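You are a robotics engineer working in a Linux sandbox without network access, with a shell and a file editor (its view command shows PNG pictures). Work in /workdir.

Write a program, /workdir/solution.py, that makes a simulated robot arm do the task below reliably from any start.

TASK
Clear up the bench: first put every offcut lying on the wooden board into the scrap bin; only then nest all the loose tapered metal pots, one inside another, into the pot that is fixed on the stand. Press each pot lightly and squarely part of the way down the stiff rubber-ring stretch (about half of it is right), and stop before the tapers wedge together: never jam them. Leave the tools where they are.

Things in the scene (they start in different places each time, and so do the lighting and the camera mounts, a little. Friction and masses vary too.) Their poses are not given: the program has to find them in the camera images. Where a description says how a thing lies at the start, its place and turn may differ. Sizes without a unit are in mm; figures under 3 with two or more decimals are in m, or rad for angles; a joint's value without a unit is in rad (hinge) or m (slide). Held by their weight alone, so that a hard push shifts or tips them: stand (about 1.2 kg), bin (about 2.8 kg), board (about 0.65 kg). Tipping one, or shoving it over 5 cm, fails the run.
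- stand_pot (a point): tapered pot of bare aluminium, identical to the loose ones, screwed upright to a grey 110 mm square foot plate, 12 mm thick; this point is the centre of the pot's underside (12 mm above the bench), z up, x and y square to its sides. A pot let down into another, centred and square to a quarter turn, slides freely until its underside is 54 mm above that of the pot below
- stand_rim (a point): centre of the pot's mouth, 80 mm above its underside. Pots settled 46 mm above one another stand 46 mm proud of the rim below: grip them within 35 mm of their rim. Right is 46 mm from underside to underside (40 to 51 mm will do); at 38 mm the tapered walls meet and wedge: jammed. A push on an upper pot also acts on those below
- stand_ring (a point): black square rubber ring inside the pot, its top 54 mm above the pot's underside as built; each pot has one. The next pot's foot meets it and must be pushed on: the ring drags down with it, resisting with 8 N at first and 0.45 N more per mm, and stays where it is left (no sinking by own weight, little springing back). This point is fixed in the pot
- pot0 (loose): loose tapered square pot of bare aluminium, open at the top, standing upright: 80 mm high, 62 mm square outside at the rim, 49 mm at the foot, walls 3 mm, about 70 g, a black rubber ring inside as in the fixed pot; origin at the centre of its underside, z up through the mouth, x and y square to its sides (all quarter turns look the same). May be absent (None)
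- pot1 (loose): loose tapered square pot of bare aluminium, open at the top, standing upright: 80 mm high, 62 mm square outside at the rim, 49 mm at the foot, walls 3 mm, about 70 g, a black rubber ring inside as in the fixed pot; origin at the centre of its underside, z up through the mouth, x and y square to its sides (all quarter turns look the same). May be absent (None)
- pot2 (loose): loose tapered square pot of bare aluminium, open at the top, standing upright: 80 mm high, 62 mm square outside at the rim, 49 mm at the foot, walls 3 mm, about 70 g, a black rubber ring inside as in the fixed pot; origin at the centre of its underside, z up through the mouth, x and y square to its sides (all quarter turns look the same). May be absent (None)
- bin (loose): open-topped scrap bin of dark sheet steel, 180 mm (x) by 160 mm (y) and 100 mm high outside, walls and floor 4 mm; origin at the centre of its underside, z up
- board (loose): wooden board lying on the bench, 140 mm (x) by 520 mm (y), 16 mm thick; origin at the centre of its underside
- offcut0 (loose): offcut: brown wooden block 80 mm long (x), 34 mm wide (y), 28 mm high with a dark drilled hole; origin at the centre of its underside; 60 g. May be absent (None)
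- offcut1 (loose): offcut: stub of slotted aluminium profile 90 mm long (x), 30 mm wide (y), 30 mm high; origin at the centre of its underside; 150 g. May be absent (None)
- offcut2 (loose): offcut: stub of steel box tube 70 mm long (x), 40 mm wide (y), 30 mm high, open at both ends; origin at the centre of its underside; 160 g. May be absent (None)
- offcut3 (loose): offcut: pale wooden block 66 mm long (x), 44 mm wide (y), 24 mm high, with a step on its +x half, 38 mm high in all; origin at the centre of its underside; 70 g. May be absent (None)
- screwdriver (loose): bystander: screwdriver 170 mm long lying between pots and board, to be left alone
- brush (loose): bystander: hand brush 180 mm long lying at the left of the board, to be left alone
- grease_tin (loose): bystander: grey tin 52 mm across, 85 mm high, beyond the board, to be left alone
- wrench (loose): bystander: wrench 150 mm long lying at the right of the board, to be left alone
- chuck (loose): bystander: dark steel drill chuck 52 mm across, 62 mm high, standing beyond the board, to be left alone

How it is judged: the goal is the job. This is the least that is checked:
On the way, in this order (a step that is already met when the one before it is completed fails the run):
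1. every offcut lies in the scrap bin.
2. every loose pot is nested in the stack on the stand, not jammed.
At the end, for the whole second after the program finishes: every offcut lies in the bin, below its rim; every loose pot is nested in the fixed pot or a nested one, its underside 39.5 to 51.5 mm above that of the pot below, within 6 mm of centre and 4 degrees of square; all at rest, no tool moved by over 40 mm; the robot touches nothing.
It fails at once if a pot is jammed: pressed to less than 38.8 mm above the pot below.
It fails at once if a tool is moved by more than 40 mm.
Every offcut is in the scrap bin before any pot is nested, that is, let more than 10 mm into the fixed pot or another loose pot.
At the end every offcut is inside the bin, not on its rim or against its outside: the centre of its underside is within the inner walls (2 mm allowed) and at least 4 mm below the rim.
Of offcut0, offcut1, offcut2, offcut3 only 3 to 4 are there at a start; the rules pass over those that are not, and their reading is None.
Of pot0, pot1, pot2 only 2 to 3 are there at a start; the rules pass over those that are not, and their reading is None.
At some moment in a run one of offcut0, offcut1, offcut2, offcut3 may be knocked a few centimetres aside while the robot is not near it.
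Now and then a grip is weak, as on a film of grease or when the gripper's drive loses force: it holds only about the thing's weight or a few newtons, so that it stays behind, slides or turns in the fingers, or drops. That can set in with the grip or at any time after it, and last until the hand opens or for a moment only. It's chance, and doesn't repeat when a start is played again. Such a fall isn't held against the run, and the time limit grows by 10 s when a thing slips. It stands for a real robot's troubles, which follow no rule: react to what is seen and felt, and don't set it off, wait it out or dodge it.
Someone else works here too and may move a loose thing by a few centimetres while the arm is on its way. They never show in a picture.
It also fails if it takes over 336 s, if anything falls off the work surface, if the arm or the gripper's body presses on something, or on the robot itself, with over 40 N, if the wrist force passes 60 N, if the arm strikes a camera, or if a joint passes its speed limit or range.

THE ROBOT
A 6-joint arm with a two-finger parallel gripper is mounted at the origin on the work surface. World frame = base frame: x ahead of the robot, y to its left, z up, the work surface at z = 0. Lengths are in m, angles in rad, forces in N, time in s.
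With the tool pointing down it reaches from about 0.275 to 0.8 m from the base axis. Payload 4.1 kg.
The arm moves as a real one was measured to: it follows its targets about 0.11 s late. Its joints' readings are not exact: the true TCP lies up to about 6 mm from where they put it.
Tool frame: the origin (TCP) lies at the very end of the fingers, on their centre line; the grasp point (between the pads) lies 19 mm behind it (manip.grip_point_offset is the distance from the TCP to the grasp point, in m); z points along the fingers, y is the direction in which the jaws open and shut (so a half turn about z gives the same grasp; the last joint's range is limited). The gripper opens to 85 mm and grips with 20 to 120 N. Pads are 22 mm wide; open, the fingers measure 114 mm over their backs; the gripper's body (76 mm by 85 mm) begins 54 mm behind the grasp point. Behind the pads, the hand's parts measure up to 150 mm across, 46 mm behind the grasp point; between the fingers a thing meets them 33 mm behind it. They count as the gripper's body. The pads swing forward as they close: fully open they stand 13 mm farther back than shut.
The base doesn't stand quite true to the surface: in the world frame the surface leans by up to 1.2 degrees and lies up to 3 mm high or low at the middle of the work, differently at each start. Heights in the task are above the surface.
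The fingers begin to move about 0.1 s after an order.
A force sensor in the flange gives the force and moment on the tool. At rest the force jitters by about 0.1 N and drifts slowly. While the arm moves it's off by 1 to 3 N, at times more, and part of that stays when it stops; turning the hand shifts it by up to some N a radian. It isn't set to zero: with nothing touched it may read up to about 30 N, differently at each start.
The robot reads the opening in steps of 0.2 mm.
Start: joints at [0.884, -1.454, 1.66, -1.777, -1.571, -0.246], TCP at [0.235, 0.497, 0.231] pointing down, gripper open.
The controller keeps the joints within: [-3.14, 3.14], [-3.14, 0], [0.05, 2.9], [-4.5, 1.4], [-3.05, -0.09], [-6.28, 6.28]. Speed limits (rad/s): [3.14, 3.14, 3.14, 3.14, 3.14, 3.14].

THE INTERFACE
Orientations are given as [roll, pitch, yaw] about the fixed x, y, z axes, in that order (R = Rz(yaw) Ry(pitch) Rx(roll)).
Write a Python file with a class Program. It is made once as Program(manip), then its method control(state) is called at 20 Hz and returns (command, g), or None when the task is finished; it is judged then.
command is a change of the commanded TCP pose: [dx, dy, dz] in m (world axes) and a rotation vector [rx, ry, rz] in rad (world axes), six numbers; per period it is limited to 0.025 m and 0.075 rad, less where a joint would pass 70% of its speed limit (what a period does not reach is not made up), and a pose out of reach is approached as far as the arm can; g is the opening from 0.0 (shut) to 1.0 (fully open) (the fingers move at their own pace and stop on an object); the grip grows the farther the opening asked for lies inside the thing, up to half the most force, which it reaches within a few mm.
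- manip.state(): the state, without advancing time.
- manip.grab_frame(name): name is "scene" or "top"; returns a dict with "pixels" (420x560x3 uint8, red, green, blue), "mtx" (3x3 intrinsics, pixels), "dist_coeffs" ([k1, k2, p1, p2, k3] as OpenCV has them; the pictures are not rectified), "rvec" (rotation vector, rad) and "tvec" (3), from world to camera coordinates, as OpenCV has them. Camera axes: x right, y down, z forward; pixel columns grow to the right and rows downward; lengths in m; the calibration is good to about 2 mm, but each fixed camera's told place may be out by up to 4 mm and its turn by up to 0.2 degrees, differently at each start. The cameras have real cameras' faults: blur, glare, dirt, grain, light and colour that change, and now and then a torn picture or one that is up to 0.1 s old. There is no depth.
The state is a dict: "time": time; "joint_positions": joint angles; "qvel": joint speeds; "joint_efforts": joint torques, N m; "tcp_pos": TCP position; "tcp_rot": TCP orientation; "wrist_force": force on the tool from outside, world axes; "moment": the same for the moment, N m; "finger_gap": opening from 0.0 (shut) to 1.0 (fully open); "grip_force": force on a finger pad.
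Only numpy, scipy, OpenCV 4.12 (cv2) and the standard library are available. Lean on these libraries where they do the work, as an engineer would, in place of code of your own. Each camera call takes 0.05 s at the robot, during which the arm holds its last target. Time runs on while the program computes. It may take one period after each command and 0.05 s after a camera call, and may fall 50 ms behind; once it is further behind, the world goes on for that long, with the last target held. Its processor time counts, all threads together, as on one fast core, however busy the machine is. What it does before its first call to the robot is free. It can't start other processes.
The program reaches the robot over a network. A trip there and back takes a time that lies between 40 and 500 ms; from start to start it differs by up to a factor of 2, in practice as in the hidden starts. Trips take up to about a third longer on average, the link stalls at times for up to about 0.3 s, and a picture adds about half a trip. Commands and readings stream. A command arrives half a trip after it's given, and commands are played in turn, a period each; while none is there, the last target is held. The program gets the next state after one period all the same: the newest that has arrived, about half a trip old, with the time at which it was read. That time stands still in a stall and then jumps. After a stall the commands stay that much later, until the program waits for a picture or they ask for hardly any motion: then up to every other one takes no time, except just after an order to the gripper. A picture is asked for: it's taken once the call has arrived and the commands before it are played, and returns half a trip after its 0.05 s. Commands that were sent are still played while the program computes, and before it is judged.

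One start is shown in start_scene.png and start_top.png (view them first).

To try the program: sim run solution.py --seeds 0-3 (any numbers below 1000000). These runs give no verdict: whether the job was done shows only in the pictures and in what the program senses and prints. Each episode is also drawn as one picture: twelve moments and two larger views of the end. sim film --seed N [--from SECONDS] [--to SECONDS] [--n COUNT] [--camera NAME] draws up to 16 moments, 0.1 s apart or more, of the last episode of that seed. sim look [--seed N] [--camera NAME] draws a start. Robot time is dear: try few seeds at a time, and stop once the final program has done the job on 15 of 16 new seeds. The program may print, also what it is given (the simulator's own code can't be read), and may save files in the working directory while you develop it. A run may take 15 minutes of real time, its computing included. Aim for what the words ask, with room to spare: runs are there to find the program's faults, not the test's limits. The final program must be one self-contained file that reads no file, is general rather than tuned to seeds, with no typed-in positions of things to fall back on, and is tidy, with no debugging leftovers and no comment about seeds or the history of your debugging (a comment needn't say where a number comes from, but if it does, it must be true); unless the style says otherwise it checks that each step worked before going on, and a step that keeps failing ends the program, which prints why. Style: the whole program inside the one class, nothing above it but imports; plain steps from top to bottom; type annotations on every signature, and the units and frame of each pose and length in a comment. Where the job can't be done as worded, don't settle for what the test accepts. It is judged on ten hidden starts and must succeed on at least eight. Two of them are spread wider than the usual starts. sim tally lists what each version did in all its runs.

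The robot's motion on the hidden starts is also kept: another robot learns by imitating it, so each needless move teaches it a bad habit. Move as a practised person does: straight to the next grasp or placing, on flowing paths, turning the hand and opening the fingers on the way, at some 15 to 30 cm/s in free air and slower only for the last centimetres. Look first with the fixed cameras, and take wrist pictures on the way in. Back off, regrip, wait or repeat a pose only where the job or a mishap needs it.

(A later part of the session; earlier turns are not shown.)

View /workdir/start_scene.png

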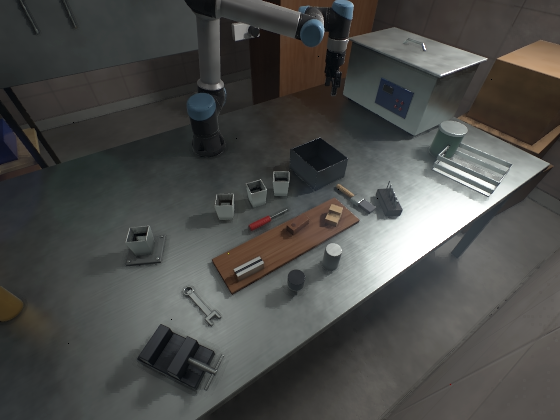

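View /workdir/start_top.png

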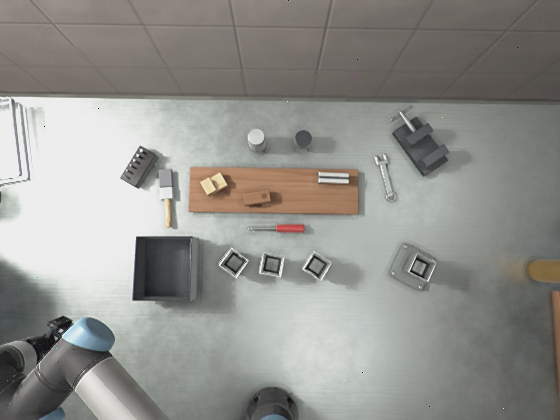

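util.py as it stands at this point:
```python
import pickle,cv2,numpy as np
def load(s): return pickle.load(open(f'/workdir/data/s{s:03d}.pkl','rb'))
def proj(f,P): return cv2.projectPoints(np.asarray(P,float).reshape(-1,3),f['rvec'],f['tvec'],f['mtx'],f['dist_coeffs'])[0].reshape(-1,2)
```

```bash
cd /workdir; cat > vis.py <<'E'
import itertools
from typing import Any, Generator, Iterable, Optional, Sequence

import cv2
import numpy as np
from scipy.optimize import least_squares
from scipy.spatial.transform import Rotation


class Program:
    POT_HEIGHT=0.080; PLATE=0.012; BOARD_TOP=0.016; BIN_SIZE=(0.180,0.160,0.100)
    RING=(0.035,0.049)
    def __init__(self, manip):
        cv2.setNumThreads(1)
        self.manip = manip
        self.models = self.build_models()
        self.bench = np.eye(4)
        self.camera_fix = {"top": np.zeros(6), "scene": np.zeros(6)}

    # ------------------------------------------------------------------ shapes
    @staticmethod
    def rectangle(length, width, z, x=0.0):
        return np.array([[-1, -1, 0], [1, -1, 0], [1, 1, 0], [-1, 1, 0]]) * [length / 2, width / 2, 0] + [x, 0, z]

    @staticmethod
    def outline(corners, bright=0):
        """rows: start, end, bright side (+1 left seen from above)"""
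        return np.c_[corners, np.roll(corners, -1, 0), np.full(len(corners), bright)]

    def block(self, foot, top):
        edges = np.r_[self.outline(foot), self.outline(top), np.c_[foot, top, np.zeros(4)]]
        return edges, np.r_[foot, top][None]

    def vessel(self, foot, rim, wall):
        inset = lambda c: c - wall * np.sign(c) * [1, 1, 0]
        a, b = inset(foot), inset(rim)
        walls = [[foot[i - 1], foot[i], a[i], a[i - 1], rim[i - 1], rim[i], b[i], b[i - 1]] for i in range(4)]
        return np.r_[self.block(foot, rim)[0], self.outline(b, -1)], np.array(walls)

    def model(self, parts, marks, face, period, piece=0.022):
        edges = np.concatenate([p[0] for p in parts] + list(marks))
        pieces = []
        for e in edges:
            n = max(1, round(np.linalg.norm(e[3:6] - e[:3]) / piece))
            cuts = np.linspace(e[:3], e[3:6], n + 1)
            pieces.append(np.c_[cuts[:-1], cuts[1:], np.full(n, e[6])])
        pieces = np.concatenate(pieces)
        return {"ends": pieces[:, :6].reshape(-1, 2, 3), "bright": pieces[:, 6],
                "solids": np.concatenate([p[1] for p in parts]), "face": face, "period": period}

    def build_models(self):
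        rect = self.rectangle
        box = lambda l, w, z0, z1, x=0.0: self.block(rect(l, w, z0, x), rect(l, w, z1, x))
        pot = self.vessel(rect(0.049, 0.049, 0), rect(0.062, 0.062, 0.080), 0.003)
        ring = [self.outline(rect(self.RING[0], self.RING[0], 0.054), 1), self.outline(rect(self.RING[1], self.RING[1], 0.054), -1)]
        turn = np.arange(6) * np.pi / 3
        hole = self.outline(np.c_[0.020 + 0.007 * np.cos(turn), 0.007 * np.sin(turn), np.full(6, 0.028)], -1)
        slot = self.outline(rect(0.090, 0.008, 0.030), -1)[::2]
        return {
            "pot": self.model([pot], ring, (0.057, 0.057, 0.080), np.pi / 2),
            "stand": self.model([pot, box(0.110, 0.110, -0.012, 0)], ring, (0.057, 0.057, 0.080), np.pi / 2),
            "bin": self.model([self.vessel(rect(0.18, 0.16, 0), rect(0.18, 0.16, 0.1), 0.004)], [], (0.178, 0.158, 0.1), np.pi, 0.04),
            "board": self.model([box(0.14, 0.52, 0, 0.016)], [], (0.14, 0.52, 0.016), np.pi, 0.05),
            "drilled block": self.model([box(0.080, 0.034, 0, 0.028)], [hole], (0.080, 0.034, 0.028), 2 * np.pi),
            "profile": self.model([box(0.090, 0.030, 0, 0.030)], [slot], (0.090, 0.030, 0.030), np.pi),
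            "tube": self.model([box(0.070, 0.040, 0, 0.030)], [], (0.070, 0.040, 0.030), np.pi),
            "stepped block": self.model([box(0.033, 0.044, 0, 0.024, -0.0165), box(0.033, 0.044, 0, 0.038, 0.0165)], [], (0.066, 0.044, 0.031), 2 * np.pi),
        }

    @staticmethod
    def place(points, pose):
        c, s = np.cos(pose[3]), np.sin(pose[3])
        return points @ np.array([[c, s, 0], [-s, c, 0], [0, 0, 1]]) + pose[:3]

    @staticmethod
    def hidden(points, eye, solids):
        faces = solids[:, [[0, 1, 2], [4, 5, 6], [0, 1, 5], [1, 2, 6], [2, 3, 7], [3, 0, 4]]]
        normal = np.cross(faces[:, :, 1] - faces[:, :, 0], faces[:, :, 2] - faces[:, :, 0])
        normal /= np.linalg.norm(normal, axis=2, keepdims=True)
        normal *= np.sign(np.sum(normal * (faces[:, :, 0] - solids.mean(1)[:, None]), 2, keepdims=True))
        level = np.sum(normal * faces[:, :, 0], 2) - 0.0003
        room = level[..., None] - normal @ points.T
        rate = normal @ (eye - points).T + 1e-12
        enter = np.where(rate < 0, room / rate, 0).max(1)
        leave = np.where(rate > 0, room / rate, 1).min(1)
        return (enter < leave).any(0)

    # ------------------------------------------------------------------ pictures
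    def make_view(self, name, frames):
        image = np.mean([f["pixels"] for f in frames], 0, dtype=np.float32)
        shades = cv2.transform(image, np.float32([[0.3, 0.45, 0.25], [0.6, 0, -0.6]]))
        smooth = cv2.GaussianBlur(shades, (0, 0), 0.6)
        gx, gy = cv2.Scharr(smooth, -1, 1, 0, scale=1 / 32), cv2.Scharr(smooth, -1, 0, 1, scale=1 / 32)
        power = cv2.transform(gx * gx + gy * gy, np.ones((1, 2), np.float32))
        noise = np.sqrt(np.median(power[::4, ::4]))
        scale = 1 / (np.sqrt(cv2.GaussianBlur(power, (0, 0), 2.5)) + 1.0 + noise)
        return {"name": name, "frame": frames[0], "shades": smooth, "image": image, "noise": noise,
                "slopes": np.dstack([gx, gy]) * scale[..., None]}

    def camera(self, view):
        """bench -> camera"""
        fix = self.camera_fix[view["name"]]
        told = cv2.Rodrigues(np.asarray(view["frame"]["rvec"], float))[0]
        eye = -told.T @ np.ravel(view["frame"]["tvec"]) + fix[:3]
        return told @ cv2.Rodrigues(fix[3:])[0] @ self.bench[:3, :3], (eye - self.bench[:3, 3]) @ self.bench[:3, :3]

    def project(self, view, points):
        turn, eye = self.camera(view)
        p = (points - eye) @ turn.T
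        x, y = p[..., 0] / p[..., 2], p[..., 1] / p[..., 2]
        k1, k2, p1, p2, k3 = np.ravel(view["frame"]["dist_coeffs"])
        r2 = x * x + y * y
        radial = 1 + r2 * (k1 + r2 * (k2 + r2 * k3))
        m = view["frame"]["mtx"]
        return np.stack([m[0, 0] * (x * radial + 2 * p1 * x * y + p2 * (r2 + 2 * x * x)) + m[0, 2],
                         m[1, 1] * (y * radial + p1 * (r2 + 2 * y * y) + 2 * p2 * x * y) + m[1, 2]], -1)

    def unproject(self, view, pixels, z):
        turn, eye = self.camera(view)
        rays = cv2.undistortPoints(np.asarray(pixels, float).reshape(-1, 1, 2), view["frame"]["mtx"], view["frame"]["dist_coeffs"])
        rays = np.c_[rays[:, 0], np.ones(len(rays))] @ turn
        return eye + rays * ((z - eye[2]) / rays[:, 2])[:, None]

    def profiles(self, view, model, pose, blockers, reach):
        ends = self.place(model["ends"], pose)
        solids = self.place(model["solids"], pose)
        if blockers is not None and len(blockers):
            solids = np.concatenate([solids, blockers])
        seen = ~self.hidden(ends.mean(1), self.camera(view)[1], solids)
        pixels = self.project(view, ends)
        span = np.linalg.norm(pixels[:, 1] - pixels[:, 0], axis=1)
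        seen &= span > 1.5
        if not seen.any():
            return None
        ends, pixels, span, bright = ends[seen], pixels[seen], span[seen], model["bright"][seen]
        along = (pixels[:, 1] - pixels[:, 0]) / span[:, None]
        left = along[:, ::-1] * [1, -1]
        middle = ends.mean(1)
        moves = np.stack([*np.broadcast_to(np.eye(3)[:, None], (3, *middle.shape)), np.cross([0, 0, 1], middle - pose[:3])])
        shift = np.sum((self.project(view, middle + 1e-4 * moves) - self.project(view, middle)) * left, 2) / 1e-4
        half = int(np.ceil(np.max(np.abs(shift).T @ reach) * 8)) + 2
        steps = np.arange(-half, half + 1) / 8
        share = np.linspace(0.12, 0.88, 5)[:, None]
        spots = (pixels[:, :1] * (1 - share) + pixels[:, 1:] * share)[:, :, None] + left[:, None, None] * steps[:, None]
        slopes = cv2.remap(view["slopes"], spots.reshape(len(ends) * 5, -1, 2).astype(np.float32), None, cv2.INTER_CUBIC)
        slopes = slopes.reshape(len(ends), 5, -1, 2, 2).mean(1)
        across = np.einsum("nsdc,nd->nsc", slopes, left)
        stray = np.einsum("nsdc,nd->nsc", slopes, along)
        strength = np.where(bright[:, None] == 0, np.linalg.norm(across, axis=2), bright[:, None] * across[..., 0])
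        strength = strength - 0.5 * np.linalg.norm(stray, axis=2)
        return strength.astype(np.float32), (8 * shift).astype(np.float32), np.minimum(span, 9.0).astype(np.float32), half

    def fit(self, views, kind, pose, reach, blockers=None, rounds=3):
        model = self.models[kind]
        pose, reach = np.array(pose, float), np.array(reach, float)
        for _ in range(rounds):
            grid = np.stack(np.meshgrid(*[np.linspace(-r, r, 7 if r else 1) for r in reach]), -1).reshape(-1, 4).astype(np.float32)
            total, weight = np.zeros(len(grid)), 1e-6
            for view in views:
                found = self.profiles(view, model, pose, blockers, reach)
                if found is None: continue
                strength, shift, span, half = found
                index = (grid @ shift + (half + 0.5)).astype(np.int32) + np.arange(len(span)) * strength.shape[1]
                total += strength.ravel()[index] @ span
                weight += span.sum()
            best = np.argmax(total)
            pose += grid[best]
            reach *= 0.4
        return pose, total[best] / weight

    def propose(self, views, face, z, centre, extent, count, slack=1):
        """places where a level rectangle's outline shows"""
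        cell = 0.003
        xs, ys = (centre[i] + np.arange(-extent[i] - face[0], extent[i] + face[0], cell) for i in range(2))
        plane = np.stack([*np.meshgrid(xs, ys), np.full((len(ys), len(xs)), z + face[2])], -1)
        slopes = []
        for view in views:
            pixels = self.project(view, plane).astype(np.float32)
            g = cv2.remap(view["slopes"], pixels, None, cv2.INTER_LINEAR)
            ax = np.gradient(pixels, axis=1); ay = np.gradient(pixels, axis=0)
            size = 2 / (np.linalg.norm(ax, axis=2, keepdims=True) + np.linalg.norm(ay, axis=2, keepdims=True))
            slopes.append([(g[..., :2] * a[..., :1] + g[..., 2:] * a[..., 1:]) * size for a in (ax, ay)])
        period = np.pi / 2 if face[0] == face[1] else np.pi
        yaws = np.arange(0, period - 1e-6, np.pi / 24)
        radius = int(np.hypot(*face[:2]) / 2 / cell) + 2
        kx, ky = np.meshgrid(*[np.arange(-radius, radius + 1) * cell] * 2)
        scores = []
        for yaw in yaws:
            c, s = float(np.cos(yaw)), float(np.sin(yaw))
            u, v = np.abs(c * kx + s * ky), np.abs(c * ky - s * kx)
            balance = sum(cv2.magnitude(*cv2.split(c * gx + s * gy)) - cv2.magnitude(*cv2.split(c * gy - s * gx)) for gx, gy in slopes)
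            band = lambda d: np.exp(-0.5 * (d / (slack * 0.0025)) ** 2)
            ends, sides = band(u - face[0] / 2) * (v < face[1] / 2 - cell), band(v - face[1] / 2) * (u < face[0] / 2 - cell)
            scores.append(cv2.filter2D(balance, -1, np.float32((ends / ends.sum() - sides / sides.sum()))))
        scores = np.array(scores)
        best = scores.max(0)
        peak = (best == cv2.dilate(best, np.ones((5, 5)))) & (np.abs(plane[..., :2] - centre[:2]) <= extent).all(2)
        rows, cols = np.nonzero(peak)
        order = np.argsort(-best[rows, cols])[:count]
        return [np.array([xs[j], ys[i], z, yaws[scores[:, i, j].argmax()]]) for i, j in zip(rows[order], cols[order])]

    def find(self, views, kind, z, centre, extent, count, blockers=None, rise=0.003, slack=1):
        model = self.models[kind]
        found = []
        for pose in self.propose(views, model["face"], z, np.array(centre), np.array(extent), count, slack):
            for flip in ((0, np.pi) if model["period"] > np.pi else (0,)):
                found.append(self.fit(views, kind, pose + [0, 0, 0, flip], [0.006, 0.006, rise, 0.12 * 0.06/max(0.06,model['face'][0])], blockers, 2))
        return sorted(found, key=lambda f: -f[1])

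    def find_board(self, view):
        image = cv2.GaussianBlur(view["image"], (0, 0), 1.5)
        warmth = (image[..., 0] - image[..., 2]) / (image.sum(2) + 40)
        cell=0.005
        xs, ys = np.arange(0.2, 0.95, cell), np.arange(-0.6, 0.6, cell)
        plane = np.stack([*np.meshgrid(xs, ys), np.full((len(ys), len(xs)), self.BOARD_TOP)], -1)
        flat = cv2.remap(warmth, self.project(view, plane).astype(np.float32), None, cv2.INTER_LINEAR)
        kx, ky = np.meshgrid(*[np.arange(-60, 61) * cell] * 2)
        best = (-np.inf, None)
        for yaw in np.arange(-np.pi / 2, np.pi / 2, 0.04):
            out = np.maximum(np.abs(np.cos(yaw) * kx + np.sin(yaw) * ky) - 0.07, np.abs(np.cos(yaw) * ky - np.sin(yaw) * kx) - 0.26)
            kernel = np.float32(-np.sign(out) * (np.abs(out) < 0.02))
            kernel[kernel < 0] *= (kernel > 0).sum() / (kernel < 0).sum()
            _, score, _, (j, i) = cv2.minMaxLoc(cv2.filter2D(flat, -1, kernel))
            if score > best[0]:
                best = score, [xs[j], ys[i], 0, yaw]
        return self.fit([view], "board", best[1], [0.008, 0.008, 0, 0.04])

    def calibrate(self, views, things):
        """things: (kind, pose)"""
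        pixels, heights = [[], []], []
        for kind, pose, reach in things:
            face = self.models[kind]["face"]
            marks = np.array([[0, -0.2, face[2]], [0, 0.2, face[2]]] if kind == "board" else [[0, 0, 0.7 * face[2]]])
            base = self.PLATE if kind == "stand" else 0.0
            heights += list(base + marks[:, 2])
            for seen, view in zip(pixels, views):
                own = self.fit([view], kind, pose, reach, rounds=4)[0]
                seen += list(self.project(view, self.place(marks, own)))
        heights = np.array(heights)
        def misfit(p):
            self.bench[:3, :3] = cv2.Rodrigues(np.r_[p[:2] * 0.012, 0])[0]
            self.bench[:3, 3] = [0.5, 0, p[2] * 0.0018] - self.bench[:3, :3] @ [0.5, 0, 0]
            for view, fix in zip(views, p[3:].reshape(2, 6)):
                self.camera_fix[view["name"]] = fix * np.repeat([0.002, 0.0015], 3)
            a, b = (self.unproject(view, seen, heights) for view, seen in zip(views, pixels))
            return np.r_[(a - b)[:, :2].ravel() / 0.001, p]
        sol = least_squares(misfit, np.zeros(15), loss="soft_l1", f_scale=2.0, max_nfev=12)
        r = misfit(sol.x)
        return r[:-15].reshape(-1,2), sol.x
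E
cat > tv.py <<'E'
from util import *
import sys,time
from vis import Program
np.set_printoptions(precision=3,suppress=True,linewidth=200)
def draw(p,view,items,box,k=3):
    im=cv2.resize(view['image'].astype(np.uint8)[...,::-1].copy(),None,fx=k,fy=k,interpolation=cv2.INTER_CUBIC)
    for kind,pose in items:
        m=p.models[kind]; e=p.place(m['ends'],pose)
        v=~p.hidden(e.mean(1),p.camera(view)[1],p.place(m['solids'],pose))
        for a,b in (p.project(view,e[v])+.5)*k-.5:
            cv2.line(im,tuple(np.round(a*16).astype(int)),tuple(np.round(b*16).astype(int)),(0,255,0),1,cv2.LINE_AA,4)
    return im[box[1]*k:box[3]*k,box[0]*k:box[2]*k]
if __name__=='__main__':
  for s in range(24):
    fr,_=load(s); p=Program(None); t=time.process_time()
    V=[p.make_view(c,fr[c][:1]) for c in ('top','scene')]
    b,sc=p.find_board(V[0])
    p.calibrate(V,[('board',b,[.015,.015,0,.02])])
    b,sc=p.fit(V,'board',b,[.006,.006,.002,.01]); t1=time.process_time()
    print(s,'board',b,round(sc,2),'t %.2f'%(t1-t))
    for kind,z,n in (('bin',0,4),('pot',0.003,14)):
        r=p.find(V,kind,z,(.45,0),(.3,.6),n,rise=.008)
        print('  ',kind,' '.join('(%.2f %.2f %.3f|%.2f %.2f)'%(*q[:3],c,p.fit(V,'stand',q,[.002,.002,.002,.03],rounds=1)[1]) for q,c in r[:7 if kind=='pot' else 2]),'t %.2f'%(time.process_time()-t1)); t1=time.process_time()
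    for kind in ('drilled block','profile','tube','stepped block'):
        r=p.find(V,kind,.016,b[:2],(.15,.26),8)
        print('  ',kind,' '.join('(%.2f %.2f %.3f|%.2f)'%(*q[:3],c) for q,c in r[:4]),'t %.2f'%(time.process_time()-t1)); t1=time.process_time()
E
OMP_NUM_THREADS=1 OPENBLAS_NUM_THREADS=1 python3 tv.py
```

```text
0 board [ 0.647  0.019  0.    -0.268] 1.05 t 0.20
   bin (0.50 0.46 0.003|1.07 0.07) (0.50 0.49 0.007|0.64 0.08) t 0.22
   pot (0.43 -0.02 0.004|0.72 0.52) (0.53 0.24 0.005|0.64 0.44) (0.46 -0.48 0.014|0.58 0.56) (0.73 0.39 0.008|0.37 0.28) (0.71 0.20 0.002|0.31 0.29) (0.72 0.37 0.009|0.30 0.25) (0.74 0.27 0.014|0.21 0.16) t 0.17
   drilled block (0.64 -0.05 0.017|0.87) (0.64 -0.05 0.017|0.79) (0.61 -0.14 0.018|0.72) (0.61 -0.14 0.019|0.71) t 0.10
   profile (0.61 -0.14 0.019|1.11) (0.64 -0.06 0.019|0.50) (0.64 -0.06 0.019|0.50) (0.65 -0.09 0.019|0.43) t 0.08
   tube (0.68 0.14 0.018|1.02) (0.64 -0.06 0.020|0.68) (0.68 0.10 0.018|0.63) (0.70 0.10 0.020|0.59) t 0.06
   stepped block (0.68 0.14 0.019|0.60) (0.68 0.14 0.013|0.60) (0.62 -0.12 0.012|0.53) (0.79 -0.06 0.012|0.51) t 0.09
1 board [ 0.669  0.013 -0.002 -0.021] 1.11 t 0.19
   bin (0.39 0.32 0.001|1.02 0.19) (0.44 0.33 0.000|0.49 0.16) t 0.20
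   pot (0.44 -0.10 -0.001|0.76 0.50) (0.43 0.16 0.001|0.75 0.50) (0.43 0.02 -0.004|0.73 0.49) (0.39 -0.37 0.010|0.71 0.70) (0.73 0.39 0.004|0.33 0.29) (0.37 0.01 0.009|0.32 0.21) (0.72 0.38 0.005|0.31 0.26) t 0.16
   drilled block (0.65 -0.17 0.014|0.82) (0.66 -0.06 0.019|0.78) (0.66 -0.06 0.017|0.77) (0.67 0.07 0.020|0.77) t 0.10
   profile (0.66 -0.06 0.016|1.09) (0.65 -0.17 0.016|0.63) (0.68 0.06 0.016|0.45) (0.66 0.08 0.014|0.44) t 0.08
   tube (0.67 0.07 0.014|1.20) (0.66 0.18 0.012|0.81) (0.66 -0.18 0.016|0.65) (0.70 0.19 0.020|0.55) t 0.06
   stepped block (0.66 0.18 0.013|0.96) (0.66 0.18 0.020|0.90) (0.67 0.07 0.013|0.77) (0.67 0.07 0.018|0.75) t 0.09
2 board [ 0.644 -0.009 -0.001  0.037] 1.11 t 0.19
   bin (0.45 -0.38 -0.001|1.10 0.10) (0.45 -0.40 -0.001|0.57 0.09) t 0.20
   pot (0.36 0.24 -0.001|0.73 0.49) (0.46 -0.07 0.001|0.70 0.51) (0.44 -0.24 -0.004|0.70 0.50) (0.43 0.48 0.014|0.65 0.67) (0.42 0.49 0.005|0.44 0.44) (0.39 -0.44 0.014|0.40 0.32) (0.39 -0.44 0.012|0.33 0.27) t 0.17
   drilled block (0.65 0.15 0.014|0.89) (0.65 0.15 0.014|0.82) (0.67 -0.20 0.015|0.64) (0.67 -0.20 0.015|0.63) t 0.10
   profile (0.66 0.03 0.016|1.02) (0.65 0.16 0.013|0.55) (0.70 -0.22 0.014|0.40) (0.65 0.18 0.014|0.39) t 0.08
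   tube (0.66 -0.20 0.013|1.07) (0.66 -0.01 0.012|0.75) (0.65 0.15 0.017|0.70) (0.64 -0.00 0.015|0.63) t 0.06
   stepped block (0.66 -0.20 0.015|0.65) (0.66 -0.20 0.012|0.61) (0.66 -0.00 0.013|0.49) (0.63 0.00 0.016|0.48) t 0.09
3 board [ 0.607  0.053 -0.002  0.007] 1.12 t 0.20
   bin (0.37 -0.28 -0.007|1.06 0.14) (0.44 -0.29 -0.009|0.43 0.11) t 0.20
   pot (0.44 -0.04 -0.003|0.69 0.49) (0.40 0.19 -0.003|0.69 0.48) (0.32 0.29 0.006|0.62 0.56) (0.31 -0.23 0.010|0.40 0.28) (0.30 -0.32 0.007|0.35 0.29) (0.32 0.17 -0.005|0.29 0.23) (0.66 0.17 -0.004|0.24 0.21) t 0.17
   drilled block (0.61 -0.15 0.014|0.87) (0.61 -0.15 0.014|0.76) (0.63 0.20 0.018|0.72) (0.63 0.20 0.018|0.71) t 0.10
   profile (0.59 0.12 0.012|1.07) (0.59 0.09 0.017|0.47) (0.51 0.09 0.012|0.46) (0.60 -0.15 0.016|0.46) t 0.08
   tube (0.63 0.21 0.013|1.18) (0.59 -0.03 0.015|0.84) (0.60 0.08 0.012|0.72) (0.61 -0.15 0.013|0.69) t 0.06
   stepped block (0.59 -0.03 0.014|1.01) (0.59 -0.03 0.020|0.80) (0.63 0.21 0.013|0.74) (0.63 0.21 0.015|0.68) t 0.09
4 board [0.625 0.108 0.    0.224] 1.18 t 0.20
   bin (0.35 0.44 0.004|0.99 0.11) (0.35 0.42 0.007|0.68 0.16) t 0.20
   pot (0.47 -0.13 0.001|0.74 0.47) (0.41 0.22 0.006|0.71 0.49) (0.43 -0.47 0.014|0.60 0.69) (0.68 0.41 0.009|0.35 0.28) (0.29 0.50 -0.007|0.31 0.22) (0.46 -0.19 -0.003|0.30 0.20) (0.72 0.37 0.002|0.28 0.25) t 0.17
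   drilled block (0.67 0.07 0.018|0.76) (0.67 0.07 0.019|0.75) (0.60 0.12 0.020|0.62) (0.60 0.12 0.020|0.60) t 0.10
   profile (0.61 0.16 0.019|1.08) (0.67 0.05 0.017|0.46) (0.66 0.07 0.015|0.41) (0.60 0.13 0.013|0.38) t 0.08
   tube (0.67 0.06 0.014|1.11) (0.66 -0.07 0.020|0.87) (0.61 0.12 0.019|0.74) (0.48 -0.13 0.016|0.74) t 0.06
   stepped block (0.66 -0.07 0.015|1.05) (0.66 -0.07 0.016|0.92) (0.67 0.06 0.020|0.67) (0.67 0.06 0.012|0.65) t 0.09
5 board [0.679 0.083 0.001 0.362] 1.17 t 0.21
   bin (0.40 0.35 0.006|0.80 0.16) (0.40 0.32 0.002|0.38 0.12) t 0.20
   pot (0.45 0.19 0.005|0.72 0.47) (0.44 -0.37 0.005|0.71 0.65) (0.43 -0.05 0.001|0.67 0.50) (0.44 0.07 0.002|0.63 0.41) (0.44 -0.35 0.005|0.38 0.40) (0.68 0.41 -0.005|0.32 0.26) (0.73 0.38 0.002|0.31 0.25) t 0.16
   drilled block (0.66 0.15 0.017|0.76) (0.66 0.15 0.017|0.76) (0.63 0.25 0.020|0.72) (0.63 0.25 0.020|0.67) t 0.10
   profile (0.71 0.02 0.020|1.05) (0.63 0.25 0.018|0.51) (0.68 -0.01 0.020|0.49) (0.72 -0.02 0.020|0.45) t 0.08
   tube (0.66 0.15 0.020|1.04) (0.69 -0.01 0.020|0.71) (0.62 0.24 0.019|0.67) (0.70 -0.01 0.020|0.64) t 0.06
   stepped block (0.66 0.15 0.020|0.61) (0.66 0.14 0.020|0.60) (0.62 0.25 0.020|0.54) (0.67 0.13 0.020|0.54) t 0.09
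6 board [ 0.57  -0.032  0.001 -0.208] 0.97 t 0.20
   bin (0.36 0.45 0.008|0.93 0.08) (0.36 0.43 0.011|0.44 0.17) t 0.20
   pot (0.46 0.22 0.004|0.91 0.58) (0.45 0.09 0.004|0.78 0.52) (0.39 -0.17 0.004|0.74 0.50) (0.47 -0.41 0.011|0.57 0.51) (0.30 0.50 0.014|0.31 0.30) (0.72 0.37 0.010|0.29 0.21) (0.70 0.14 -0.007|0.25 0.19) t 0.17
   drilled block (0.53 -0.19 0.017|0.75) (0.58 0.16 0.019|0.70) (0.58 0.16 0.019|0.70) (0.53 -0.19 0.016|0.66) t 0.10
   profile (0.58 0.17 0.018|0.94) (0.53 -0.19 0.015|0.44) (0.61 0.17 0.017|0.43) (0.55 -0.06 0.012|0.37) t 0.08
   tube (0.55 -0.07 0.017|1.11) (0.56 0.04 0.015|0.72) (0.46 0.21 0.017|0.59) (0.54 -0.19 0.014|0.59) t 0.06
   stepped block (0.56 0.04 0.020|0.84) (0.45 0.22 0.017|0.72) (0.56 0.04 0.012|0.71) (0.55 -0.07 0.017|0.69) t 0.09
7 board [ 0.583  0.101 -0.001  0.202] 1.21 t 0.20
   bin (0.37 -0.30 -0.008|1.10 0.15) (0.37 -0.28 -0.005|0.61 0.07) t 0.21
   pot (0.47 -0.06 -0.006|0.74 0.51) (0.49 0.48 0.014|0.74 0.79) (0.40 0.22 -0.000|0.72 0.49) (0.43 -0.34 -0.006|0.39 0.27) (0.31 -0.35 0.011|0.38 0.27) (0.72 0.38 0.006|0.35 0.30) (0.31 -0.26 0.013|0.33 0.29) t 0.17
   drilled block (0.56 0.26 0.016|0.85) (0.56 0.26 0.016|0.78) (0.60 -0.06 0.020|0.75) (0.60 -0.06 0.020|0.75) t 0.10
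   profile (0.56 0.13 0.014|1.17) (0.56 0.27 0.013|0.49) (0.59 -0.05 0.012|0.46) (0.61 -0.06 0.012|0.46) t 0.08
   tube (0.60 -0.05 0.012|1.28) (0.61 0.05 0.020|0.78) (0.55 0.26 0.013|0.78) (0.61 -0.07 0.012|0.63) t 0.06
   stepped block (0.61 0.05 0.013|1.00) (0.60 -0.05 0.012|0.77) (0.60 -0.05 0.016|0.76) (0.61 0.05 0.020|0.69) t 0.09
8 board [0.636 0.003 0.    0.262] 1.16 t 0.20
   bin (0.43 0.43 0.001|1.04 0.08) (0.43 0.42 0.009|0.63 0.10) t 0.22
   pot (0.37 0.23 0.000|0.75 0.51) (0.37 -0.24 0.003|0.68 0.43) (0.49 0.01 0.004|0.66 0.47) (0.55 -0.38 0.012|0.64 0.61) (0.37 0.49 0.014|0.39 0.30) (0.73 0.37 0.007|0.33 0.29) (0.47 0.48 0.013|0.28 0.25) t 0.19
   drilled block (0.67 -0.05 0.018|0.89) (0.67 -0.05 0.018|0.79) (0.62 0.15 0.020|0.76) (0.62 0.15 0.020|0.74) t 0.11
   profile (0.68 -0.19 0.016|1.12) (0.67 -0.05 0.018|0.53) (0.68 -0.06 0.012|0.47) (0.61 0.14 0.017|0.41) t 0.08
   tube (0.62 0.15 0.019|1.17) (0.68 -0.05 0.018|0.73) (0.50 0.01 0.013|0.63) (0.63 0.13 0.020|0.52) t 0.06
   stepped block (0.62 0.15 0.020|0.68) (0.62 0.15 0.019|0.63) (0.68 -0.05 0.012|0.57) (0.69 -0.05 0.012|0.55) t 0.09
9 board [ 0.661  0.003 -0.    -0.041] 1.14 t 0.21
   bin (0.48 -0.47 0.002|1.06 0.11) (0.55 -0.46 0.003|0.50 0.15) t 0.22
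   pot (0.52 0.23 -0.002|0.68 0.46) (0.48 -0.23 -0.002|0.66 0.44) (0.47 0.02 -0.003|0.64 0.47) (0.50 0.41 0.013|0.62 0.62) (0.72 0.37 0.006|0.36 0.28) (0.42 -0.53 0.010|0.33 0.24) (0.51 0.40 -0.003|0.30 0.29) t 0.18
   drilled block (0.65 -0.08 0.019|0.78) (0.65 -0.20 0.012|0.73) (0.65 -0.20 0.012|0.73) (0.65 -0.08 0.020|0.70) t 0.10
   profile (0.65 -0.17 0.013|1.09) (0.64 -0.19 0.014|0.69) (0.64 -0.08 0.018|0.54) (0.53 -0.05 0.016|0.47) t 0.08
   tube (0.63 -0.19 0.018|0.75) (0.67 0.09 0.013|0.73) (0.65 -0.20 0.019|0.69) (0.66 0.06 0.012|0.65) t 0.06
   stepped block (0.67 0.09 0.014|0.82) (0.67 0.09 0.016|0.65) (0.63 -0.19 0.014|0.64) (0.65 0.06 0.012|0.63) t 0.09
10 board [ 0.66   0.014 -0.001 -0.127] 1.19 t 0.21
   bin (0.36 0.28 0.007|1.10 0.16) (0.36 0.25 0.004|0.56 0.11) t 0.21
   pot (0.39 -0.19 0.005|0.77 0.51) (0.42 0.02 0.005|0.76 0.52) (0.57 -0.40 0.012|0.60 0.67) (0.68 0.41 0.014|0.32 0.27) (0.73 0.37 0.012|0.31 0.26) (0.65 -0.22 0.014|0.30 0.28) (0.40 -0.26 0.005|0.27 0.20) t 0.17
   drilled block (0.67 0.18 0.017|0.95) (0.67 0.18 0.018|0.87) (0.67 0.15 0.018|0.79) (0.67 0.15 0.018|0.78) t 0.10
   profile (0.66 -0.14 0.016|1.17) (0.67 0.18 0.014|0.60) (0.68 0.15 0.019|0.60) (0.67 0.18 0.016|0.57) t 0.08
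   tube (0.67 0.06 0.015|1.21) (0.67 0.19 0.014|0.67) (0.70 0.03 0.018|0.58) (0.67 0.15 0.018|0.54) t 0.06
   stepped block (0.67 0.06 0.013|0.71) (0.67 0.06 0.012|0.70) (0.67 0.04 0.012|0.52) (0.70 0.06 0.012|0.52) t 0.09
11 board [ 0.702  0.026 -0.001 -0.217] 1.24 t 0.20
   bin (0.46 0.48 -0.009|0.92 0.10) (0.46 0.46 -0.002|0.66 0.11) t 0.21
   pot (0.49 0.02 -0.003|0.74 0.49) (0.46 0.22 -0.007|0.70 0.45) (0.38 -0.25 0.007|0.69 0.65) (0.41 -0.07 -0.004|0.68 0.47) (0.40 0.54 0.008|0.41 0.36) (0.52 0.52 0.014|0.37 0.30) (0.72 0.37 0.012|0.37 0.28) t 0.17
   drilled block (0.70 0.10 0.015|0.88) (0.70 0.10 0.015|0.79) (0.69 -0.02 0.015|0.77) (0.69 -0.02 0.015|0.76) t 0.10
   profile (0.71 0.07 0.015|0.50) (0.71 0.11 0.012|0.45) (0.69 -0.02 0.018|0.42) (0.58 -0.06 0.015|0.39) t 0.08
   tube (0.69 -0.01 0.015|1.14) (0.67 -0.13 0.020|0.90) (0.70 0.10 0.013|0.65) (0.65 -0.13 0.012|0.52) t 0.06
   stepped block (0.67 -0.14 0.019|0.99) (0.67 -0.14 0.012|0.85) (0.68 -0.01 0.019|0.69) (0.69 -0.02 0.017|0.68) t 0.10
12 board [ 0.655 -0.008 -0.001  0.077] 1.13 t 0.20
   bin (0.44 -0.40 -0.004|1.09 0.08) (0.44 -0.37 -0.005|0.56 0.14) t 0.21
   pot (0.51 -0.12 -0.007|0.79 0.53) (0.44 0.30 0.006|0.70 0.66) (0.43 0.02 -0.003|0.69 0.49) (0.73 0.39 0.006|0.39 0.30) (0.38 -0.35 0.014|0.34 0.25) (0.38 -0.45 0.005|0.29 0.20) (0.56 -0.34 0.003|0.25 0.19) t 0.17
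   drilled block (0.65 -0.22 0.015|0.90) (0.65 -0.22 0.015|0.83) (0.65 0.05 0.014|0.69) (0.65 0.05 0.015|0.68) t 0.10
   profile (0.65 -0.21 0.018|0.69) (0.64 0.05 0.012|0.50) (0.65 0.02 0.013|0.48) (0.66 0.05 0.012|0.39) t 0.08
   tube (0.65 0.05 0.013|1.16) (0.65 0.19 0.013|0.76) (0.53 -0.12 0.012|0.73) (0.53 -0.13 0.012|0.62) t 0.06
   stepped block (0.65 0.19 0.013|0.88) (0.65 0.05 0.013|0.74) (0.65 0.05 0.014|0.73) (0.65 0.19 0.012|0.68) t 0.09
13 board [ 0.665  0.006 -0.    -0.053] 1.04 t 0.19
   bin (0.52 -0.38 0.006|1.07 0.14) (0.48 -0.37 -0.005|0.53 0.15) t 0.20
   pot (0.43 0.21 0.002|0.73 0.49) (0.43 -0.10 0.001|0.72 0.48) (0.43 0.01 0.001|0.71 0.49) (0.39 0.45 0.014|0.62 0.59) (0.45 -0.32 0.007|0.34 0.24) (0.45 -0.42 -0.001|0.34 0.28) (0.57 -0.44 0.006|0.30 0.22) t 0.17
   drilled block (0.63 -0.17 0.017|0.71) (0.63 -0.17 0.017|0.71) (0.63 -0.18 0.017|0.70) (0.63 -0.18 0.017|0.69) t 0.11
   profile (0.67 0.09 0.012|1.00) (0.66 0.06 0.012|0.50) (0.69 0.06 0.012|0.42) (0.63 -0.19 0.012|0.41) t 0.08
   tube (0.63 -0.18 0.019|1.08) (0.69 0.21 0.020|0.69) (0.64 -0.24 0.020|0.53) (0.71 0.22 0.012|0.51) t 0.06
   stepped block (0.69 0.21 0.020|0.74) (0.63 -0.18 0.020|0.65) (0.63 -0.18 0.013|0.60) (0.69 0.21 0.012|0.57) t 0.10
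14 board [ 0.677  0.    -0.001  0.056] 1.15 t 0.20
   bin (0.44 -0.38 -0.003|0.94 0.12) (0.46 -0.38 0.006|0.42 0.09) t 0.20
   pot (0.41 0.21 -0.008|0.73 0.49) (0.41 -0.12 -0.004|0.66 0.44) (0.35 0.37 0.007|0.65 0.60) (0.73 0.39 0.007|0.36 0.27) (0.72 0.38 0.007|0.34 0.29) (0.68 0.42 -0.003|0.31 0.25) (0.68 0.41 -0.001|0.30 0.25) t 0.17
   drilled block (0.69 -0.06 0.015|0.77) (0.69 -0.06 0.017|0.76) (0.69 -0.17 0.012|0.74) (0.69 -0.17 0.012|0.66) t 0.10
   profile (0.67 0.06 0.014|1.08) (0.70 -0.07 0.015|0.46) (0.68 -0.06 0.012|0.46) (0.68 -0.10 0.013|0.41) t 0.08
   tube (0.69 -0.06 0.012|1.28) (0.64 0.19 0.020|0.80) (0.71 -0.07 0.019|0.72) (0.70 -0.08 0.012|0.62) t 0.06
   stepped block (0.69 -0.06 0.014|0.89) (0.69 -0.06 0.012|0.86) (0.64 0.19 0.012|0.84) (0.67 -0.07 0.012|0.76) t 0.09
15 board [ 0.627 -0.006 -0.001  0.098] 1.23 t 0.20
   bin (0.40 0.39 0.003|1.05 0.07) (0.40 0.36 0.001|0.54 0.11) t 0.20
   pot (0.42 -0.04 -0.003|0.79 0.60) (0.42 -0.15 -0.007|0.77 0.50) (0.36 -0.37 0.002|0.74 0.74) (0.72 0.37 0.008|0.30 0.27) (0.58 -0.10 -0.001|0.29 0.20) (0.63 -0.08 -0.008|0.28 0.26) (0.72 0.34 -0.006|0.28 0.22) t 0.17
   drilled block (0.66 -0.08 0.014|0.78) (0.65 -0.08 0.014|0.77) (0.63 0.16 0.014|0.76) (0.64 -0.08 0.012|0.73) t 0.10
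   profile (0.65 -0.19 0.012|1.20) (0.63 -0.20 0.012|0.74) (0.50 -0.04 0.012|0.50) (0.64 -0.08 0.015|0.45) t 0.08
   tube (0.65 -0.08 0.012|1.23) (0.62 0.02 0.018|0.89) (0.63 -0.08 0.012|0.70) (0.64 0.15 0.020|0.68) t 0.06
   stepped block (0.61 0.03 0.013|0.97) (0.61 0.03 0.020|0.77) (0.65 -0.08 0.014|0.72) (0.65 -0.08 0.015|0.70) t 0.09
16 board [ 0.65   0.005 -0.001  0.014] 1.05 t 0.23
   bin (0.52 -0.46 -0.001|0.98 0.08) (0.53 -0.43 0.000|0.48 0.13) t 0.25
   pot (0.40 -0.23 -0.007|0.76 0.48) (0.48 0.17 -0.005|0.69 0.49) (0.50 -0.01 -0.007|0.68 0.50) (0.37 0.31 0.009|0.65 0.60) (0.46 -0.51 0.014|0.41 0.32) (0.45 -0.41 -0.003|0.34 0.25) (0.72 0.37 0.005|0.29 0.25) t 0.21
   drilled block (0.68 0.21 0.014|0.69) (0.64 -0.06 0.012|0.66) (0.63 -0.06 0.012|0.64) (0.63 -0.06 0.012|0.64) t 0.12
   profile (0.66 0.19 0.016|0.41) (0.68 0.21 0.012|0.41) (0.63 -0.06 0.012|0.41) (0.64 -0.10 0.014|0.39) t 0.09
   tube (0.64 -0.06 0.012|1.09) (0.66 -0.20 0.020|0.84) (0.69 0.21 0.018|0.69) (0.69 0.22 0.015|0.63) t 0.07
   stepped block (0.67 -0.20 0.015|0.96) (0.67 -0.21 0.012|0.77) (0.64 -0.06 0.013|0.61) (0.64 -0.06 0.014|0.59) t 0.11
17 board [ 0.634 -0.059 -0.     0.089] 1.26 t 0.22
   bin (0.46 0.45 0.000|1.13 0.07) (0.45 0.44 0.000|0.64 0.12) t 0.23
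   pot (0.45 -0.19 -0.001|0.80 0.54) (0.47 0.14 0.003|0.73 0.52) (0.42 -0.09 -0.000|0.72 0.52) (0.48 -0.36 0.007|0.62 0.70) (0.40 0.50 0.014|0.42 0.30) (0.68 0.28 0.014|0.24 0.20) (0.47 -0.10 -0.004|0.23 0.18) t 0.18
   drilled block (0.64 -0.15 0.015|0.78) (0.65 0.03 0.014|0.75) (0.65 0.03 0.016|0.74) (0.65 -0.15 0.016|0.70) t 0.11
   profile (0.63 -0.25 0.014|1.20) (0.49 -0.09 0.020|0.54) (0.62 0.12 0.015|0.47) (0.65 0.02 0.014|0.41) t 0.09
   tube (0.64 0.03 0.014|1.21) (0.62 0.15 0.013|0.94) (0.65 -0.15 0.018|0.68) (0.66 0.01 0.014|0.65) t 0.07
   stepped block (0.62 0.15 0.018|0.96) (0.65 0.03 0.018|0.76) (0.65 0.03 0.013|0.74) (0.62 0.15 0.013|0.72) t 0.12
18 board [ 0.671 -0.058 -0.002 -0.123] 1.19 t 0.23
   bin (0.44 -0.31 -0.006|1.17 0.17) (0.45 -0.30 -0.005|0.67 0.06) t 0.24
   pot (0.39 -0.14 -0.004|0.77 0.48) (0.42 0.17 -0.001|0.72 0.47) (0.41 0.46 0.008|0.64 0.64) (0.39 -0.36 0.011|0.40 0.27) (0.39 -0.36 0.011|0.40 0.26) (0.38 -0.26 0.013|0.37 0.25) (0.51 -0.36 -0.008|0.33 0.24) t 0.21
   drilled block (0.65 -0.23 0.015|0.73) (0.65 -0.23 0.016|0.71) (0.64 -0.27 0.015|0.67) (0.55 -0.07 0.014|0.67) t 0.12
   profile (0.69 0.13 0.016|1.08) (0.58 -0.08 0.012|0.48) (0.55 -0.07 0.012|0.48) (0.65 -0.22 0.013|0.46) t 0.09
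   tube (0.65 -0.23 0.012|1.29) (0.66 0.01 0.012|0.95) (0.63 -0.26 0.013|0.79) (0.67 -0.24 0.018|0.75) t 0.07
   stepped block (0.66 0.01 0.013|1.07) (0.66 0.01 0.013|0.84) (0.66 -0.23 0.013|0.82) (0.66 -0.23 0.012|0.80) t 0.11
19 board [ 0.674  0.063 -0.001  0.052] 1.13 t 0.24
   bin (0.34 -0.35 -0.005|1.10 0.16) (0.34 -0.31 -0.005|0.54 0.16) t 0.23
   pot (0.51 0.02 -0.001|0.74 0.49) (0.44 0.11 0.002|0.74 0.52) (0.52 -0.10 -0.001|0.72 0.46) (0.33 0.36 0.013|0.62 0.68) (0.28 -0.40 0.013|0.37 0.27) (0.28 -0.30 0.014|0.35 0.26) (0.59 0.35 -0.002|0.33 0.26) t 0.20
   drilled block (0.66 0.00 0.014|0.81) (0.66 0.00 0.014|0.76) (0.64 0.24 0.014|0.75) (0.65 0.26 0.015|0.72) t 0.13
   profile (0.66 0.15 0.018|1.09) (0.65 0.12 0.012|0.56) (0.66 0.01 0.013|0.55) (0.66 0.21 0.016|0.42) t 0.09
   tube (0.64 0.25 0.016|1.12) (0.70 -0.12 0.020|0.98) (0.68 -0.12 0.012|0.68) (0.66 -0.00 0.012|0.61) t 0.07
   stepped block (0.70 -0.12 0.013|1.17) (0.70 -0.12 0.012|0.98) (0.65 0.25 0.018|0.70) (0.73 -0.14 0.017|0.66) t 0.11
20 board [ 0.636  0.006 -0.001  0.033] 1.14 t 0.23
   bin (0.38 -0.42 0.000|1.02 0.04) (0.37 -0.40 -0.003|0.62 0.07) t 0.25
   pot (0.48 0.07 -0.003|0.75 0.50) (0.43 -0.15 -0.001|0.72 0.48) (0.42 0.40 0.007|0.63 0.70) (0.73 0.37 0.013|0.29 0.31) (0.68 0.40 0.013|0.28 0.27) (0.68 0.41 -0.002|0.27 0.25) (0.41 0.30 0.004|0.25 0.21) t 0.20
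   drilled block (0.63 -0.05 0.018|0.98) (0.63 -0.05 0.018|0.88) (0.64 -0.24 0.020|0.55) (0.64 -0.24 0.020|0.52) t 0.12
   profile (0.65 -0.21 0.020|1.04) (0.62 -0.04 0.016|0.53) (0.67 -0.23 0.020|0.46) (0.64 -0.23 0.018|0.46) t 0.09
   tube (0.64 0.20 0.012|0.79) (0.63 -0.05 0.014|0.68) (0.63 -0.24 0.018|0.56) (0.63 0.16 0.019|0.56) t 0.07
   stepped block (0.64 0.20 0.017|0.85) (0.64 0.20 0.016|0.59) (0.64 -0.05 0.020|0.49) (0.67 0.20 0.015|0.47) t 0.10
21 board [ 0.69  -0.109 -0.001 -0.182] 1.13 t 0.21
   bin (0.32 -0.38 0.005|0.94 0.06) (0.32 -0.36 0.005|0.51 0.17) t 0.22
   pot (0.50 0.10 0.001|0.70 0.47) (0.42 -0.22 0.005|0.65 0.43) (0.51 0.25 0.013|0.63 0.65) (0.51 0.25 0.014|0.62 0.65) (0.69 0.41 0.014|0.31 0.23) (0.69 -0.15 0.008|0.30 0.26) (0.25 -0.44 0.006|0.27 0.19) t 0.19
   drilled block (0.66 -0.28 0.013|0.77) (0.66 -0.28 0.013|0.75) (0.68 -0.14 0.012|0.51) (0.68 -0.14 0.013|0.50) t 0.11
   profile (0.71 0.08 0.016|1.09) (0.67 -0.29 0.012|0.41) (0.66 -0.28 0.013|0.35) (0.70 -0.19 0.019|0.35) t 0.09
   tube (0.66 -0.29 0.015|1.15) (0.70 -0.15 0.012|0.79) (0.68 -0.16 0.012|0.72) (0.67 -0.14 0.020|0.58) t 0.07
   stepped block (0.70 -0.15 0.016|0.98) (0.67 -0.29 0.020|0.74) (0.70 -0.15 0.020|0.72) (0.66 -0.28 0.020|0.70) t 0.10
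22 board [ 0.576 -0.003 -0.001  0.013] 1.16 t 0.21
   bin (0.45 0.44 -0.003|0.97 0.00) (0.45 0.42 -0.001|0.61 0.10) t 0.21
   pot (0.39 0.20 0.002|0.76 0.53) (0.42 -0.12 0.001|0.73 0.49) (0.44 0.06 0.001|0.69 0.52) (0.43 -0.33 0.012|0.64 0.70) (0.39 0.49 0.014|0.45 0.30) (0.72 0.37 0.006|0.32 0.24) (0.50 0.45 0.009|0.29 0.25) t 0.17
   drilled block (0.57 0.20 0.015|0.84) (0.57 0.20 0.015|0.79) (0.61 -0.16 0.019|0.72) (0.56 -0.04 0.020|0.71) t 0.10
   profile (0.61 -0.16 0.016|1.09) (0.58 0.20 0.013|0.52) (0.57 0.19 0.013|0.48) (0.57 -0.05 0.016|0.41) t 0.08
   tube (0.57 -0.05 0.017|1.18) (0.58 0.19 0.014|0.58) (0.61 -0.24 0.012|0.54) (0.61 0.20 0.015|0.54) t 0.06
   stepped block (0.57 -0.04 0.019|0.71) (0.57 -0.04 0.020|0.68) (0.59 -0.03 0.020|0.57) (0.57 -0.07 0.020|0.56) t 0.09
23 board [ 0.659 -0.001 -0.001 -0.034] 1.19 t 0.20
   bin (0.42 0.44 -0.003|1.01 0.06) (0.41 0.43 -0.006|0.57 0.09) t 0.20
   pot (0.47 -0.12 0.001|0.79 0.51) (0.44 -0.02 0.001|0.76 0.54) (0.46 0.10 -0.003|0.76 0.50) (0.44 -0.31 0.009|0.58 0.57) (0.37 0.49 0.014|0.36 0.30) (0.73 0.37 0.007|0.32 0.25) (0.45 -0.08 -0.008|0.30 0.25) t 0.17
   drilled block (0.64 0.05 0.015|0.97) (0.64 0.05 0.014|0.91) (0.57 -0.05 0.013|0.64) (0.57 -0.05 0.013|0.64) t 0.11
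   profile (0.67 -0.07 0.017|1.11) (0.65 0.04 0.014|0.60) (0.65 0.02 0.012|0.54) (0.65 0.02 0.012|0.53) t 0.08
   tube (0.65 -0.17 0.012|0.76) (0.64 0.05 0.014|0.74) (0.64 0.01 0.014|0.51) (0.69 -0.25 0.020|0.49) t 0.06
   stepped block (0.65 -0.17 0.015|0.93) (0.65 -0.17 0.020|0.69) (0.64 0.05 0.020|0.57) (0.64 0.05 0.012|0.56) t 0.10
```

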